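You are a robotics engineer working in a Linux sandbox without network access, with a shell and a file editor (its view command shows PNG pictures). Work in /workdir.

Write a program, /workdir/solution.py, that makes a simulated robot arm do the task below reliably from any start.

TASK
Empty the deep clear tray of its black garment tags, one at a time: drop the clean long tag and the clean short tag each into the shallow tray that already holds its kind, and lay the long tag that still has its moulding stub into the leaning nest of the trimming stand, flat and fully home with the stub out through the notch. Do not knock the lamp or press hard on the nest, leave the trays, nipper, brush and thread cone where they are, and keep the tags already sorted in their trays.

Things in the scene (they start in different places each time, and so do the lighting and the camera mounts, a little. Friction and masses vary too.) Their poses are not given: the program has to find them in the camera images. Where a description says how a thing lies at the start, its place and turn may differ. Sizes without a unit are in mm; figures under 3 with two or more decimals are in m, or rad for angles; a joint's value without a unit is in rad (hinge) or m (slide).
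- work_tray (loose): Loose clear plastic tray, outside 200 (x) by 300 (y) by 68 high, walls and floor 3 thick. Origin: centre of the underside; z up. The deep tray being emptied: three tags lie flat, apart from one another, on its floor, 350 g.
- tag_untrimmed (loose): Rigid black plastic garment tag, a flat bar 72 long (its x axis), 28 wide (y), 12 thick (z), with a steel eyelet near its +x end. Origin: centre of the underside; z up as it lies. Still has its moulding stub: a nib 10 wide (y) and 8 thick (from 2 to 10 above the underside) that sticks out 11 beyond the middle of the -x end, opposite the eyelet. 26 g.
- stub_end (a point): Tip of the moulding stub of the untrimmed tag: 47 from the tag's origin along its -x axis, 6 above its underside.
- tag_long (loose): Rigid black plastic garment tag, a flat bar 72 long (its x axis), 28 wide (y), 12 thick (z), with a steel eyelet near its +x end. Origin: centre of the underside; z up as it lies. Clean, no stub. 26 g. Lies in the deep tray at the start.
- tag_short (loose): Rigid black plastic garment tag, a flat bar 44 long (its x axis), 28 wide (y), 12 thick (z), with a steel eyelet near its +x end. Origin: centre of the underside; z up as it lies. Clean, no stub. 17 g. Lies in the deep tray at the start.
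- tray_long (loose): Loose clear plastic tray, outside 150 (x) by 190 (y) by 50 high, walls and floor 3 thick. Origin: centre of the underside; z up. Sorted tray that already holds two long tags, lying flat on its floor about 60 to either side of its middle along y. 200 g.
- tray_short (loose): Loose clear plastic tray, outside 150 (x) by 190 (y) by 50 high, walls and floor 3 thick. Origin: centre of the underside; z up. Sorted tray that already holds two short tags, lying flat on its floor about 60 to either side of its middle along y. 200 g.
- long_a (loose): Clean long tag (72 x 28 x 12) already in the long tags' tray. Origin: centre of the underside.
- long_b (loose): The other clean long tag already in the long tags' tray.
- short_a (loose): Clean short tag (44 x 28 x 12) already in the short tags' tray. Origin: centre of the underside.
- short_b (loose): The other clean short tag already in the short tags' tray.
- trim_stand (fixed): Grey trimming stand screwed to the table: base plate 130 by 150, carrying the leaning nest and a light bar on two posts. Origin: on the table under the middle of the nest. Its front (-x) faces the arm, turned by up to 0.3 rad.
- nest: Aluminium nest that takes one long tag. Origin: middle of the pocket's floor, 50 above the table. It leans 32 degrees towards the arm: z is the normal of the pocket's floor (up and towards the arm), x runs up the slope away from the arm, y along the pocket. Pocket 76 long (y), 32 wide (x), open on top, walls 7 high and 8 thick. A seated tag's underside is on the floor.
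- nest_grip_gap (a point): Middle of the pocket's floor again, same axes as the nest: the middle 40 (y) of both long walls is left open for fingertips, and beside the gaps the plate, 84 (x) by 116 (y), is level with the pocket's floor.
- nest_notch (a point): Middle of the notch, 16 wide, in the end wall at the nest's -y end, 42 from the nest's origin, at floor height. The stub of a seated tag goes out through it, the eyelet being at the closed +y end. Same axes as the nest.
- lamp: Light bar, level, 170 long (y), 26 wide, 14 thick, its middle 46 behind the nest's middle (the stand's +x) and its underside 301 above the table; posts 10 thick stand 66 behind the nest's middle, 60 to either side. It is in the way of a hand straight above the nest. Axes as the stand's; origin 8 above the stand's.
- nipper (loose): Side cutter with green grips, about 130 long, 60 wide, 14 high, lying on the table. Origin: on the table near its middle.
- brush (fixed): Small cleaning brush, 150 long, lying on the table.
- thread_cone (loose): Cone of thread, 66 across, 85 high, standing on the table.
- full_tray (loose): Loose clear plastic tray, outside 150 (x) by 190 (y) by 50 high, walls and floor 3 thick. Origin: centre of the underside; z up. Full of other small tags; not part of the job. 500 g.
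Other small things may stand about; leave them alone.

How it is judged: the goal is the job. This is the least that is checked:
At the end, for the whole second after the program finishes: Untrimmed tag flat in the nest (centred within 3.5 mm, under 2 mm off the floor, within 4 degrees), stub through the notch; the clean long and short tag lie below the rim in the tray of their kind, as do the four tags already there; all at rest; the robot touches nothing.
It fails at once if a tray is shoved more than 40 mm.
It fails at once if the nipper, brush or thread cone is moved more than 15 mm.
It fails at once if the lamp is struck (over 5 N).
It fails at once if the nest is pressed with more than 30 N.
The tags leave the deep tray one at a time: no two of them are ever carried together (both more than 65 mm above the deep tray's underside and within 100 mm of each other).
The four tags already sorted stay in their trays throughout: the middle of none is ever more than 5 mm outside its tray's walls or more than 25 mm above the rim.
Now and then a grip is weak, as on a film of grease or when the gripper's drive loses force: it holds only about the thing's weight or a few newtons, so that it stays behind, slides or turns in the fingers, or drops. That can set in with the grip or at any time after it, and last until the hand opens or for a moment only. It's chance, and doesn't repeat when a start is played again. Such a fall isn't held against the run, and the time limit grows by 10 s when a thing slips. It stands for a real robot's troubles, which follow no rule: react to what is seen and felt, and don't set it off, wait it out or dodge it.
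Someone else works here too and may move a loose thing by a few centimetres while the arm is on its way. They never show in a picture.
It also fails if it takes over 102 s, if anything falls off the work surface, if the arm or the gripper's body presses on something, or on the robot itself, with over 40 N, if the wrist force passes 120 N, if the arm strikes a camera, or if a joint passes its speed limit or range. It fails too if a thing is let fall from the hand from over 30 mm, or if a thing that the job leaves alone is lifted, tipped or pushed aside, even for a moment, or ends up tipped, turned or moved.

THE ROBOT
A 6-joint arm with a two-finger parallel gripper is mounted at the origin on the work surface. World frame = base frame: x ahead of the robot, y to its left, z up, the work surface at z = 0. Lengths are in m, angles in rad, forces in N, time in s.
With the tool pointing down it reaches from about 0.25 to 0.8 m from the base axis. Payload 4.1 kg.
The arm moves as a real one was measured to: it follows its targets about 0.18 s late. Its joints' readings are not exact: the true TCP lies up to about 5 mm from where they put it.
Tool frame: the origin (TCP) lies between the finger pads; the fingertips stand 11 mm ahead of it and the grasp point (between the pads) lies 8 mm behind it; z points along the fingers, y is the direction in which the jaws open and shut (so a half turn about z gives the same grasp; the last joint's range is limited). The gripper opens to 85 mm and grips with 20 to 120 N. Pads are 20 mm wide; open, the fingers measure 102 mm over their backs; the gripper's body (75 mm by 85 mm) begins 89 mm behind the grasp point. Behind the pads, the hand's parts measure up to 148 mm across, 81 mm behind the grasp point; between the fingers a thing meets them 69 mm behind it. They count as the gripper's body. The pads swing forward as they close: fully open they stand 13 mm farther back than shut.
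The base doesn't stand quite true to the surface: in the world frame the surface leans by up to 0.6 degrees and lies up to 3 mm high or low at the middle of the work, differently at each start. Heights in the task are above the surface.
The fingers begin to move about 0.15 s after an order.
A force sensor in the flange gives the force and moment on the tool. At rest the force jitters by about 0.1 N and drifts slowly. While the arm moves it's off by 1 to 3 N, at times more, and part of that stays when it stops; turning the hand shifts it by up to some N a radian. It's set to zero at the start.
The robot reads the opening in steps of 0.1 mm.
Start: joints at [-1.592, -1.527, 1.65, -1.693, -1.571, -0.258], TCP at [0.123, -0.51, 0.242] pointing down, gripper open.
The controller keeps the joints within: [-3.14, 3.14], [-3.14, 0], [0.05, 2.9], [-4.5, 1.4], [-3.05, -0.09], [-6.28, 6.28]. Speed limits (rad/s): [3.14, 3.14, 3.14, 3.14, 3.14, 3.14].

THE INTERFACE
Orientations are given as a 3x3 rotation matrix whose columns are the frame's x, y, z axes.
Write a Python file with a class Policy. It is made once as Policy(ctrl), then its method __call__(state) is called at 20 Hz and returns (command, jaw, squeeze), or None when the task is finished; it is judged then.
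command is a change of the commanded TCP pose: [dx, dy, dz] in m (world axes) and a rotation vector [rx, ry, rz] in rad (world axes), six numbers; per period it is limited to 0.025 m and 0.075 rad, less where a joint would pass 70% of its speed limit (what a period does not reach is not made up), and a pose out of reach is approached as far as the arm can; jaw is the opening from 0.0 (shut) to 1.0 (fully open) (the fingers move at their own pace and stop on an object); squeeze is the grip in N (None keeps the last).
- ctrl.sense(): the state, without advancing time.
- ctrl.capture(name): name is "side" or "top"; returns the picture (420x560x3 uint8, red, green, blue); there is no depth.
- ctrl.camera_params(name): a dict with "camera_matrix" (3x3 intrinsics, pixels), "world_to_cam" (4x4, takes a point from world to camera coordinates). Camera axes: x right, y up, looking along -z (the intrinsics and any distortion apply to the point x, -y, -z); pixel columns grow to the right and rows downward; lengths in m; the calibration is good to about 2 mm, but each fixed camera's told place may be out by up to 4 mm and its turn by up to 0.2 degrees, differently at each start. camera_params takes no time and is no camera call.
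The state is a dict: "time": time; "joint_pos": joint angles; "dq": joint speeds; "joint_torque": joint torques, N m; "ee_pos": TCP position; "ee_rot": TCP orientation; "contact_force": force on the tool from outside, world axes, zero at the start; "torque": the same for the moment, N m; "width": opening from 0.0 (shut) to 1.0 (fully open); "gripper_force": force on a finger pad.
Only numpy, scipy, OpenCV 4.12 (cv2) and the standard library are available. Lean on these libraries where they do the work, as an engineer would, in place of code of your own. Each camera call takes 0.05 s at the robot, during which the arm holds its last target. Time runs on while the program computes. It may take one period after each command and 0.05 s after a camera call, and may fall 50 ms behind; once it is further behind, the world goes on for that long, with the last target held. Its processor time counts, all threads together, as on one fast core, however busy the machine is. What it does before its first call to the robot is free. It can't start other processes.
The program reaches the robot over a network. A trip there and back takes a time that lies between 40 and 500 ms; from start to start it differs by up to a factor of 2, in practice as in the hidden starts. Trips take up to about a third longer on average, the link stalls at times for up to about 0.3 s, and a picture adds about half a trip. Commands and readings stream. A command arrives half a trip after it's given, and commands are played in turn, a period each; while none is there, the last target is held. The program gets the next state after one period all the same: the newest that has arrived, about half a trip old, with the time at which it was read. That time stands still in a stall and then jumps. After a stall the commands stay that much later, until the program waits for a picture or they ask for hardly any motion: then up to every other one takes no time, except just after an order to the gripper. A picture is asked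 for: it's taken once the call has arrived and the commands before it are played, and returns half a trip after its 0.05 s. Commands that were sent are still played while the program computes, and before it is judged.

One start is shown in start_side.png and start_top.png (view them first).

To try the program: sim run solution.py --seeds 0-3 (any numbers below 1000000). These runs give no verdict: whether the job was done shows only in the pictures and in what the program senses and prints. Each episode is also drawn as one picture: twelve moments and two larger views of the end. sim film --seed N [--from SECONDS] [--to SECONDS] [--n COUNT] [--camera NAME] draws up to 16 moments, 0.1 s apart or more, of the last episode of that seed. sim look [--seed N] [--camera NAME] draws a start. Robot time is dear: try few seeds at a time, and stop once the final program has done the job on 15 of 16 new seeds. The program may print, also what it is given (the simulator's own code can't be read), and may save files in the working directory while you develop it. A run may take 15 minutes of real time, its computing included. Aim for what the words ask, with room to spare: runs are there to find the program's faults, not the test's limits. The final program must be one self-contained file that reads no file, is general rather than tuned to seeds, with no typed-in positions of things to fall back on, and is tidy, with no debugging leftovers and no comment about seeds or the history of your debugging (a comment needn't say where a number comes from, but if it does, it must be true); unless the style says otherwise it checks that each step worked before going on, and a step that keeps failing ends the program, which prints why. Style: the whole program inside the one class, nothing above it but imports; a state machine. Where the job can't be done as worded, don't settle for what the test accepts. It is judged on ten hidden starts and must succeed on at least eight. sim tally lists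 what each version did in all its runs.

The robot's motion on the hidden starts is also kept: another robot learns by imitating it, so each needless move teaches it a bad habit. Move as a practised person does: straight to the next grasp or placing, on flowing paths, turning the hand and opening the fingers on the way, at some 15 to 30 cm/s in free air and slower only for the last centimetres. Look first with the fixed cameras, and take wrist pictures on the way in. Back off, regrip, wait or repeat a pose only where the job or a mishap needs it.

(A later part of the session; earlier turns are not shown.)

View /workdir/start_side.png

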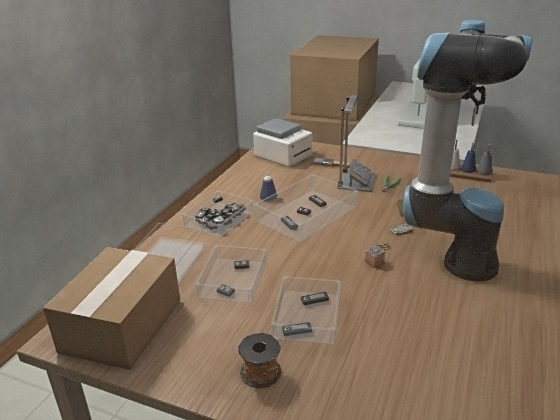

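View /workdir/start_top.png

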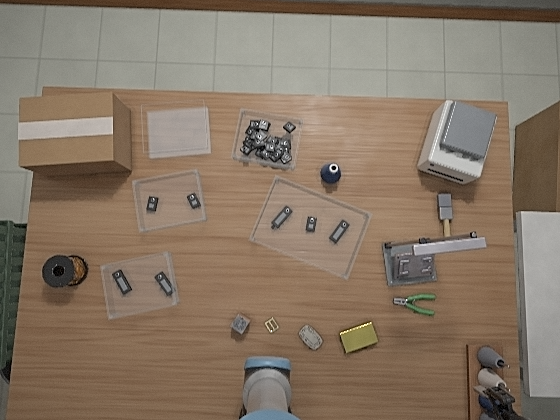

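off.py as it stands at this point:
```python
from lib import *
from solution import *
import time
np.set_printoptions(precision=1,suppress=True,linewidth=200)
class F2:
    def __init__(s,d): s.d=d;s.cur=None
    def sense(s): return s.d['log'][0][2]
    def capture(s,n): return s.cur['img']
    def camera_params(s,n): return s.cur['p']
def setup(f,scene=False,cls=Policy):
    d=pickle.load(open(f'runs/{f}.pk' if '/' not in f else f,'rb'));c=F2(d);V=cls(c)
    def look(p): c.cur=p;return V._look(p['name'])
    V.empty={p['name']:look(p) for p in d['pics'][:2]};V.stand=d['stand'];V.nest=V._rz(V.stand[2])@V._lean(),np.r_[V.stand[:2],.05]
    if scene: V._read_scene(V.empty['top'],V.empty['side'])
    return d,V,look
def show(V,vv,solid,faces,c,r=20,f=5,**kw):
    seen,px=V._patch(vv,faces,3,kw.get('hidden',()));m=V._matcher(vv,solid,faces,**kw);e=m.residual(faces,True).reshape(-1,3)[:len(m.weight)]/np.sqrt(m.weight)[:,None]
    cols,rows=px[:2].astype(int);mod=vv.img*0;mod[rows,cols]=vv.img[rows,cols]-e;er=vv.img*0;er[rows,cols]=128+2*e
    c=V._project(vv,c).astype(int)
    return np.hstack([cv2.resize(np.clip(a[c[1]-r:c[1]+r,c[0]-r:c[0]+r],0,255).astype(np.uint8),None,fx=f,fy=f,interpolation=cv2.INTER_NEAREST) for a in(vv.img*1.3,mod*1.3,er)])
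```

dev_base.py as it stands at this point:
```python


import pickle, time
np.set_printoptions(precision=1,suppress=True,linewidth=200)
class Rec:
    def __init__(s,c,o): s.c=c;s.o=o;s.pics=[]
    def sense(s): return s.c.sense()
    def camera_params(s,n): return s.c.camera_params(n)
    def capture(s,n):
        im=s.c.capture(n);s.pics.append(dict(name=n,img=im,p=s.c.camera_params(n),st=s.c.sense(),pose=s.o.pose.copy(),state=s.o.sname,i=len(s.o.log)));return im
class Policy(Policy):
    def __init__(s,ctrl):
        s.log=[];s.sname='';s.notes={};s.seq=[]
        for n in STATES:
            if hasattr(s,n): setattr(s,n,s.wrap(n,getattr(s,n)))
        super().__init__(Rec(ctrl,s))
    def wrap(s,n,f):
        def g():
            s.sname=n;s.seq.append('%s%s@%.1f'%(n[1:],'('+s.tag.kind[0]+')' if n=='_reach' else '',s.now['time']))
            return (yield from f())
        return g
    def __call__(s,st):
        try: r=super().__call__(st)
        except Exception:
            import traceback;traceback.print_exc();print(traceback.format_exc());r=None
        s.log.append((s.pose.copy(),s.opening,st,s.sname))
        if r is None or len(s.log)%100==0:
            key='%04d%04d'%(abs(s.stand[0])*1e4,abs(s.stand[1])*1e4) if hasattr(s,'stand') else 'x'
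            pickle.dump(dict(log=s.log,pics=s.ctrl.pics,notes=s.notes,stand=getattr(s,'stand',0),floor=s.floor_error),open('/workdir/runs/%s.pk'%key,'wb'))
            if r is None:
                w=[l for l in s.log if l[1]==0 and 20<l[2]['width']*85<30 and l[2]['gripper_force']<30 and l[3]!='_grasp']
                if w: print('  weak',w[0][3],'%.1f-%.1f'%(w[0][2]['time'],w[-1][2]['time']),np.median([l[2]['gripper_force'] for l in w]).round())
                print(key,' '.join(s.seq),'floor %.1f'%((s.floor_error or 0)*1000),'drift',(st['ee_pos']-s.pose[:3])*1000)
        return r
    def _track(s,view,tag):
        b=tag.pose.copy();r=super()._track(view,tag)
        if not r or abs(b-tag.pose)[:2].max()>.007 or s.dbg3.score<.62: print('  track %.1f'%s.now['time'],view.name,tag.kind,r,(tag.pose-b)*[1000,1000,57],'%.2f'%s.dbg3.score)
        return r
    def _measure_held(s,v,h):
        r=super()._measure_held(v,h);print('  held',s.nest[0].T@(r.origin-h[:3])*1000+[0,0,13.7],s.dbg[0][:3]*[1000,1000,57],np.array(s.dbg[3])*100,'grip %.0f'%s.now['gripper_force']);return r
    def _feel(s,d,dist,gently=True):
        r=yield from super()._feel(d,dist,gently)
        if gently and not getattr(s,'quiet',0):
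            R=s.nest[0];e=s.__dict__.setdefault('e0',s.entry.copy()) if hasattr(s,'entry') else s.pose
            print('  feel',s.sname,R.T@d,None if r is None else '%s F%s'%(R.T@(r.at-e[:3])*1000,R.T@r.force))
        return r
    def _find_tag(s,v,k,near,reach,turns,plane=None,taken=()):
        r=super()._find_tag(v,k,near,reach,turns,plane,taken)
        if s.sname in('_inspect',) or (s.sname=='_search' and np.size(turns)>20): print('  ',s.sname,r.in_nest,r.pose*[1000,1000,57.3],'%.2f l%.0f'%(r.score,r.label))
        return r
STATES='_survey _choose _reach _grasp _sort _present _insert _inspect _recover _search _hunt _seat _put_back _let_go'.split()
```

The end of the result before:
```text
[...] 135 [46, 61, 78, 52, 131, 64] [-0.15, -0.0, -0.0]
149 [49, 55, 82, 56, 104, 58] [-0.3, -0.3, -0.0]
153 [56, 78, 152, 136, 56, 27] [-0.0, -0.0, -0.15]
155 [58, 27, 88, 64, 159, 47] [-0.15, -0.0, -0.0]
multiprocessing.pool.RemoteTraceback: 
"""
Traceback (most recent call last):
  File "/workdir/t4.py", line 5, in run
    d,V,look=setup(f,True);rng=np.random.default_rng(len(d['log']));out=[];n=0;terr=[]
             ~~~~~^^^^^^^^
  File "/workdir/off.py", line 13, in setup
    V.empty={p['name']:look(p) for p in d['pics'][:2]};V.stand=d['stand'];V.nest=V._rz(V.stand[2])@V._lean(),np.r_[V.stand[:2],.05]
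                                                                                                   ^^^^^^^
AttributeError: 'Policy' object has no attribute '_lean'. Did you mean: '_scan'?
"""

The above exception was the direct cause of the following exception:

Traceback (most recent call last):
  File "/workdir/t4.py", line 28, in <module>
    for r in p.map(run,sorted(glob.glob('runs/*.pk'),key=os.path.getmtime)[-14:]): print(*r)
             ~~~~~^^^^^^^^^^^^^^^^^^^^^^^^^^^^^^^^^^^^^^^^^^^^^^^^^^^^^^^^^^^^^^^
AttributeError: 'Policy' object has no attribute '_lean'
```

```bash
cd /workdir; sed -i 's/V._lean()/V._ry(-V.LEAN)/' off.py; export OMP_NUM_THREADS=1 OPENBLAS_NUM_THREADS=1; python3 t4.py
python3 - <<'E'
s=open('/workdir/dev_base.py').read()
s=s.replace("""def _measure_held(s,v,h):
        r=super()._measure_held(v,h);print('  held',s.nest[0].T@(r.origin-h[:3])*1000+[0,0,13.7],s.dbg[0][:3]*[1000,1000,57],np.array(s.dbg[3])*100,""","""def _measure_held(s,v,R,t):
        r=super()._measure_held(v,R,t);print('  held',s.nest[0].T@(r.origin-t)*1000,np.array([r.slid*1000,r.sunk*1000,r.pitch*57.3,r.score*100]),'pitch %.2f'%s.tag.pitch,""")
s=s.replace("def _feel(s,d,dist,gently=True)","def _feel(s,d,dist,sp)").replace("super()._feel(d,dist,gently)","super()._feel(d,dist,sp)").replace("if gently and not","if s.sname!='_grasp' and not")
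s=s.replace("r=super()._track(view,tag)","r=super()._track(view,tag)").replace(" or s.dbg3.score<.62","").replace(",'%.2f'%s.dbg3.score","")
s=s.replace("                print(key,","""                L=[l[2]['contact_force'] for l in s.log if l[3] in('_insert','_hunt','_seat')]
                if L: print('  nest peak %.0f'%np.linalg.norm(L-np.median(L,0),axis=1).max())
                print(key,""")
open('/workdir/dev_base.py','w').write(s)
s=open('/workdir/dev_probe.py').read().replace(".0055)",".0055,.005)");open('/workdir/dev_probe.py','w').write(s)
E
cat solution.py dev_base.py > dev.py; sim run dev.py --seeds 149; sim run dev.py --seeds 153
cat > sc1.py <<'E'
class Policy(Policy):
    def _plan_grip(s,tag):
        g,o=super()._plan_grip(tag)
        if tag.kind=='untrimmed' and not tag.in_nest:
            tag.pitch=-.3;g=s._hand_at(s._floor(),tag.pose,-.3)
        return g,o
E
cat solution.py dev_base.py dev_probe.py sc1.py > dev.py; sim run dev.py --seeds 16-17
```

```text
runs/59522331.pk 20 [] tray [10, 10, 11, 26]
runs/62962671.pk 20 [] tray [9, 9, 9, 9]
runs/55952417.pk 20 [] tray [11, 12, 13, 22]
runs/46534091.pk 20 [] tray [9, 10, 10, 21]
runs/53802516.pk 20 [] tray [9, 9, 12, 12]
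runs/51943099.pk 20 [] tray [10, 10, 10, 13]
runs/49763037.pk 20 [('_sort', 'short', 0, [-14.0, 20.0, 0.0], True, 16)] tray [11, 11, 12, 43]
runs/42404490.pk 20 [] tray [9, 10, 10, 10]
runs/56603515.pk 20 [] tray [9, 9, 12, 14]
runs/66452204.pk 20 [] tray [8, 9, 9, 9]
runs/47663450.pk 20 [] tray [15, 19, 19, 22]
runs/42163663.pk 20 [] tray [9, 9, 10, 10]
runs/64052580.pk 20 [] tray [8, 9, 14, 15]
runs/54633024.pk 20 [] tray [9, 9, 9, 10]
seed 149: ran (37.47 s, 1.42 s of it while the program computed)
  peaks (forces smoothed over 0.04 s; joint_speed as a share of its limit): {'wrist_N': 11.8, 'joint_speed': 0.61}
  printed:
      held [-2.9  1.7  2.6] [ 3.3  0.   1.3 82.9] pitch -0.00 grip 46
      feel _insert [-0.5 -0.2 -0.8] [-1.6 -0.7 -2.7] F[2.3 0.  0.1]
      feel _seat [ 0.  0. -1.] [-0.6 -0.6 -7.5] F[-0.4 -0.   2.6]
       _inspect True [-0.4  0.1 89.7] 0.69 l89
    Done: the clean tags are sorted and the untrimmed tag is seated.
      nest peak 8
    46532849 survey@0.0 choose@0.0 reach(s)@0.0 grasp@4.1 sort@8.7 choose@13.1 reach(l)@13.1 grasp@15.4 sort@17.2 choose@21.1 reach(u)@21.1 grasp@22.9 present@24.7 insert@27.4 seat@32.0 inspect@35.8 choose@35.9 floor -6.2 drift [ 13.8   1.9 -11.9]
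seed 149 drawn, picture: /workdir/pics/film_37_149.png
1 run
seed 153: ran (37.39 s, 1.29 s of it while the program computed)
  peaks (forces smoothed over 0.04 s; joint_speed as a share of its limit): {'wrist_N': 36.54, 'joint_speed': 0.53}
  printed:
      track 10.8 side short True [-2.3 14.   3.2]
      held [-0.4  3.3 -2.4] [ 1.2  1.8  1.  65.5] pitch -0.15 grip 46
      feel _insert [-0.6 -0.3 -0.8] [-1.9 -1.1 -2.9] F[2.5 0.4 0.5]
      feel _seat [ 0. -0. -1.] [-0.9 -0.9 -7.5] F[-0.1  0.3  2.6]
       _inspect True [-0.7  0.1 90.2] 0.75 l49
    Done: the clean tags are sorted and the untrimmed tag is seated.
      weak _sort 9.6-9.7 3.0
      nest peak 11
    46134008 survey@0.0 choose@0.0 reach(s)@0.0 grasp@4.2 sort@8.6 choose@12.6 reach(l)@12.6 grasp@14.7 sort@16.4 choose@19.8 reach(u)@19.8 grasp@22.2 present@24.2 insert@27.1 seat@32.0 inspect@35.7 choose@35.8 floor -4.7 drift [ 14.9   2.6 -13. ]
seed 153 drawn, picture: /workdir/pics/film_38_153.png
1 run
seed 16: ran (38.59 s, 1.8 s of it while the program computed)
  peaks (forces smoothed over 0.04 s; joint_speed as a share of its limit): {'wrist_N': 29.84, 'joint_speed': 0.64}
  printed:
      held [ 0.3 -1.8  0.1] [ 1.6  0.5  0.6 87.2] pitch -0.30 grip 45
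      feel _insert [-0.4 -0.2 -0.9] [-0.7  0.  -1.3] F[0.3 2.7 0.8]
      feel _seat [-0.  0. -1.] [-0.4  0.9 -4.8] F[-1.5 -0.3  8.1]
      walls y,x [-0.8  3.2 -0.5  2.8] MISS [-0.6  1.4] depth 2.6 grip 46
       _inspect True [-1.   0.4 89.3] 0.69 l95
    Done: the clean tags are sorted and the untrimmed tag is seated.
      weak _sort 15.2-15.2 24.0
      nest peak 32
    46312998 survey@0.0 choose@0.0 reach(l)@0.0 grasp@4.3 sort@7.6 choose@11.5 reach(s)@11.5 grasp@13.6 sort@15.2 choose@18.7 reach(u)@18.7 grasp@20.4 present@22.2 insert@24.6 seat@28.3 inspect@37.0 choose@37.0 floor 0.4 drift [11.  -5.4 -9.9]
seed 17: ran (39.56 s, 0.92 s of it while the program computed)
  peaks (forces smoothed over 0.04 s; joint_speed as a share of its limit): {'wrist_N': 14.88, 'joint_speed': 0.5}
  printed:
      held [-4.6  6.4  1.3] [ 3.6  0.4  1.1 72.5] pitch -0.30 grip 46
      feel _insert [-0.4 -0.3 -0.9] [-3.4 -2.2 -7.4] F[2.3 0.2 0.4]
      feel _seat [ 0.  0. -1.] [-2.4 -2.1 -9.8] F[-0.8 -0.3  2.4]
      walls y,x [-1.1  3.1 -1.   2.9] MISS [-0.3 -0.4] depth -2.4 grip 46
       _inspect True [-0.9  0.9 90.5] 0.75 l61
    Done: the clean tags are sorted and the untrimmed tag is seated.
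      weak _sort 16.9-17.0 3.0
      nest peak 12
    55213464 survey@0.0 choose@0.0 reach(l)@0.0 grasp@3.8 sort@7.4 choose@11.2 reach(s)@11.2 grasp@13.3 sort@14.8 choose@18.1 reach(u)@18.1 grasp@19.8 present@21.3 insert@24.0 seat@29.6 inspect@38.0 choose@38.0 floor -1.6 drift [ 14.4  -3.6 -12.3]
seed 16 drawn, picture: /workdir/pics/film_40_16.png
seed 17 drawn, picture: /workdir/pics/film_40_17.png
2 run
```

```bash
cd /workdir; cat > pk.py <<'E'
from off import *
import sys
for f in sys.argv[1:]:
    d,V,look=setup(f);R=V.nest[0];L=d['log'];F=np.array([l[2]['contact_force'] for l in L]);from scipy.ndimage import median_filter
    D=F-median_filter(F,(61,1));n=np.linalg.norm(D,axis=1);i=n.argmax();print(f)
    for j in range(i-8,i+5):
        p,o,s,nm=L[j];M=R.T if nm in('_seat','_insert','_hunt') else np.eye(3)
        print(nm,round(s['time'],2),(M@(p[:3]-L[i][2]['ee_pos'])*1e4).round()/10,M@(s['ee_pos']-L[i][2]['ee_pos'])*1000,M@D[j],round(s['width']*85,1),round(s['gripper_force']))
E
python3 pk.py 46312998 46134008 47663450
```

View /workdir/pics/film_37_149.png

```text
46312998
_seat 29.83 [-0.1  0.  -0.1] [-0.1  0.   1. ] [-0.6  0.   0.3] 23.9 45
_seat 29.88 [-0.1  0.  -0.3] [-0.1  0.   0.9] [-0.4  0.1  0.1] 23.9 45
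_seat 29.93 [-0.1  0.  -0.4] [-0.1 -0.   0.7] [-0.  -0.8  0.2] 23.9 45
_seat 29.98 [-0.1  0.  -0.6] [-0.1  0.   0.5] [ 0.1 -0.5  1. ] 23.9 46
_seat 30.03 [-0.1  0.  -0.8] [-0.1 -0.   0.4] [-0.2 -0.5  1.4] 23.9 46
_seat 30.08 [-0.1 -0.   0.6] [-0.1 -0.   0.2] [-1.5 -0.4  8.1] 23.9 46
_seat 30.13 [-0.1 -0.   0.6] [-0.  -0.1  0.1] [-4.1  0.5 17. ] 23.9 47
_seat 30.18 [-0.1 -0.   0.8] [-0.  -0.1  0.1] [-6.1  0.8 24.2] 23.9 47
_seat 30.23 [-0.1 -0.   1.1] [0. 0. 0.] [-8.   1.7 30.9] 23.9 48
_seat 30.28 [-0.1 -0.   1.4] [ 0.  -0.1  0.1] [-7.   1.7 24.7] 23.9 48
_seat 30.33 [-0.1 -0.   1.6] [-0.1 -0.1  0.2] [-2.   0.1  7.4] 23.9 46
_seat 30.38 [-0.1 -0.   1.8] [-0.  -0.1  0.4] [-0.7 -0.5  1.4] 23.9 46
_seat 30.43 [-0.1 -0.   1.8] [-0.1 -0.   0.5] [-0.3 -0.4  0.7] 23.9 45
46134008
_sort 12.06 [-0.7 -0.4 -1.6] [-0.7 -0.4 13.4] [ 0.2 -0.1 -0.9] 23.2 50
_sort 12.11 [-0.7 -0.4 -1.6] [-0.7 -0.4  8.9] [ 0.4  0.4 -0.7] 23.2 50
_sort 12.16 [-0.7 -0.4 -1.6] [-0.8 -0.4  5.3] [ 0.1 -0.  -0.4] 23.2 50
_sort 12.21 [-0.7 -0.4 -1.6] [-0.8 -0.4  2.8] [ 0.3  0.  -0.6] 23.2 50
_sort 12.26 [-0.7 -0.4 -1.6] [-0.7 -0.4  1.1] [ 0.2 -0.2 -0.5] 23.2 50
_sort 12.31 [-0.7 -0.4 -1.6] [-0.6 -0.4  0.2] [-6.7 -4.  23. ] 23.2 52
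_sort 12.36 [-0.7 -0.4 -1.6] [-0.3 -0.1  0.1] [-8.5 -4.4 29.6] 23.2 53
_sort 12.41 [-0.7 -0.4 -1.6] [-0.1 -0.   0. ] [-10.   -4.8  33.8] 23.2 53
_sort 12.46 [-0.7 -0.4 -1.6] [0. 0. 0.] [-10.4  -5.3  35.2] 23.2 54
_sort 12.51 [-0.7 -0.4 -1.6] [ 0.1  0.  -0. ] [-3.1 -1.8 16.2] 24.6 36
_sort 12.56 [-0.7 -0.4 -1.6] [-0.3 -0.2 -0.8] [-0.   0.2 -0.1] 31.6 0
_reach 12.61 [-0.7 -0.4 -1.2] [-0.6 -0.3 -1.3] [-0.   0.1 -0.1] 38.7 0
_reach 12.66 [-0.7 -0.4  0.4] [-0.7 -0.4 -1.5] [ 0.1 -0.4 -0.1] 40.0 0
47663450
_seat 29.1 [-0.2  0.3 -0.2] [-0.3  0.3  1.5] [ 0.1  0.1 -0.1] 24.3 45
_seat 29.15 [-0.2  0.3 -0.5] [-0.3  0.4  1.2] [ 0.1 -0.  -0.1] 24.3 45
_seat 29.2 [-0.2  0.3 -0.7] [-0.3  0.4  1. ] [ 0.  -0.3 -0.2] 24.3 45
_seat 29.25 [-0.2  0.3 -1. ] [-0.3  0.3  0.7] [-0.1  0.  -0.1] 24.3 45
_seat 29.3 [-0.2  0.3 -1.2] [-0.3  0.3  0.5] [-0.1  0.1  0.1] 24.3 45
_seat 29.35 [-0.3  0.3  0.2] [-0.3  0.3  0.2] [-0.6  1.   6.7] 24.3 46
_seat 29.4 [-0.3  0.3  0.3] [-0.1  0.1  0.2] [-1.5  2.  12.1] 24.3 46
_seat 29.45 [-0.3  0.3  0.4] [-0.   0.1  0.1] [-3.6  6.3 21.5] 24.3 47
_seat 29.5 [-0.3  0.3  0.7] [0. 0. 0.] [-5.6 10.  30.7] 24.3 48
_seat 29.55 [-0.3  0.3  1. ] [ 0.  -0.   0.1] [-5.1  8.9 26.7] 24.3 47
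_seat 29.6 [-0.3  0.3  1.2] [-0.  -0.   0.2] [-2.8  3.7 13.4] 24.3 46
_seat 29.65 [-0.3  0.3  1.4] [-0.1  0.   0.3] [-0.8  1.   5.2] 24.3 45
_seat 29.7 [-0.3  0.3  1.4] [-0.1  0.1  0.3] [0.1 0.1 0.8] 24.3 45
```

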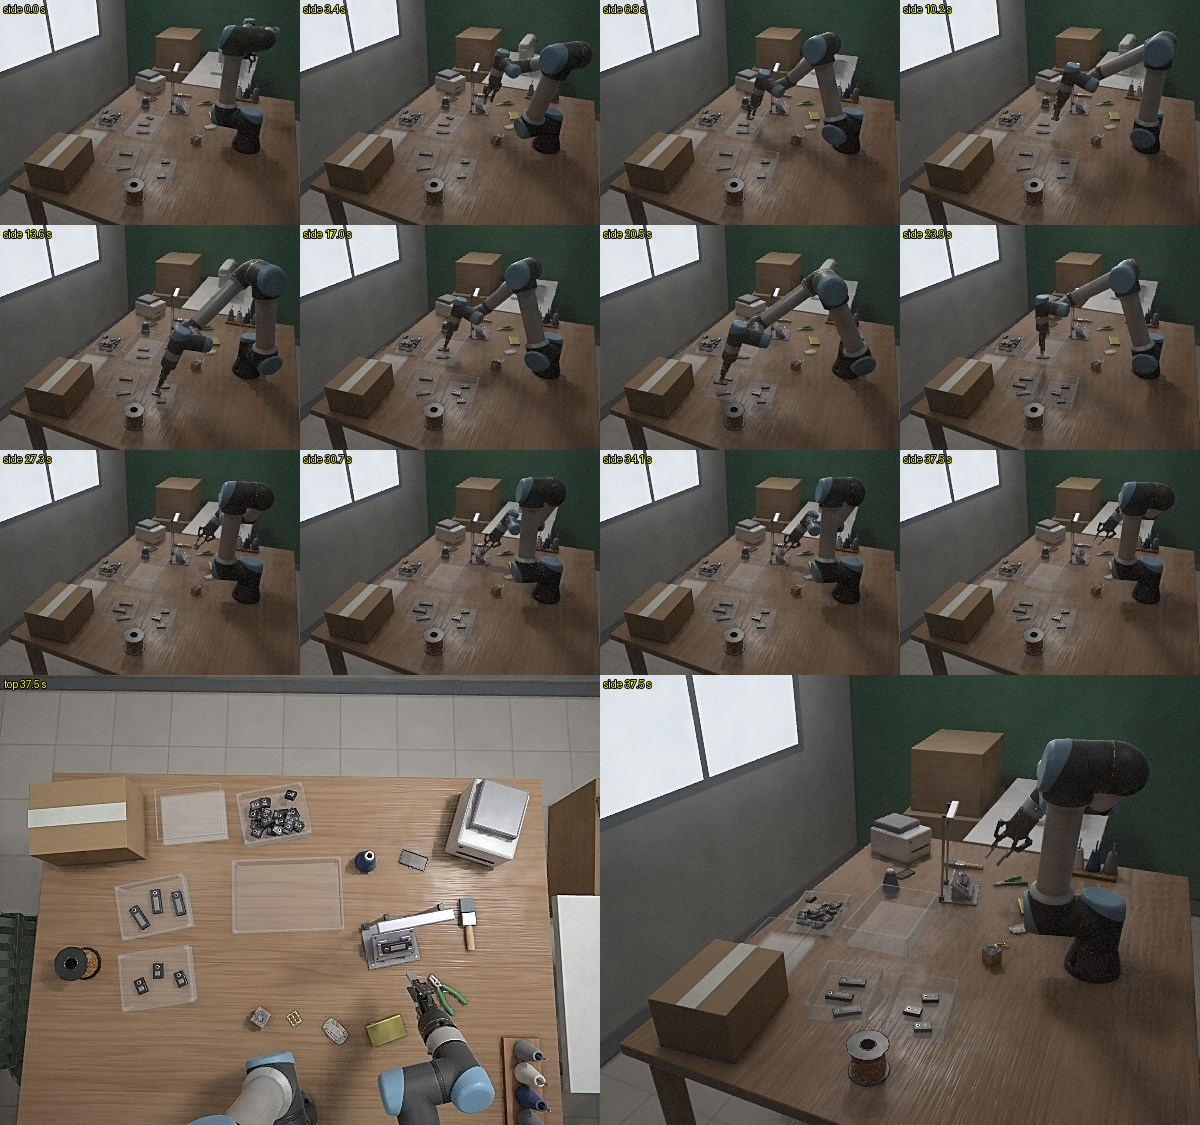

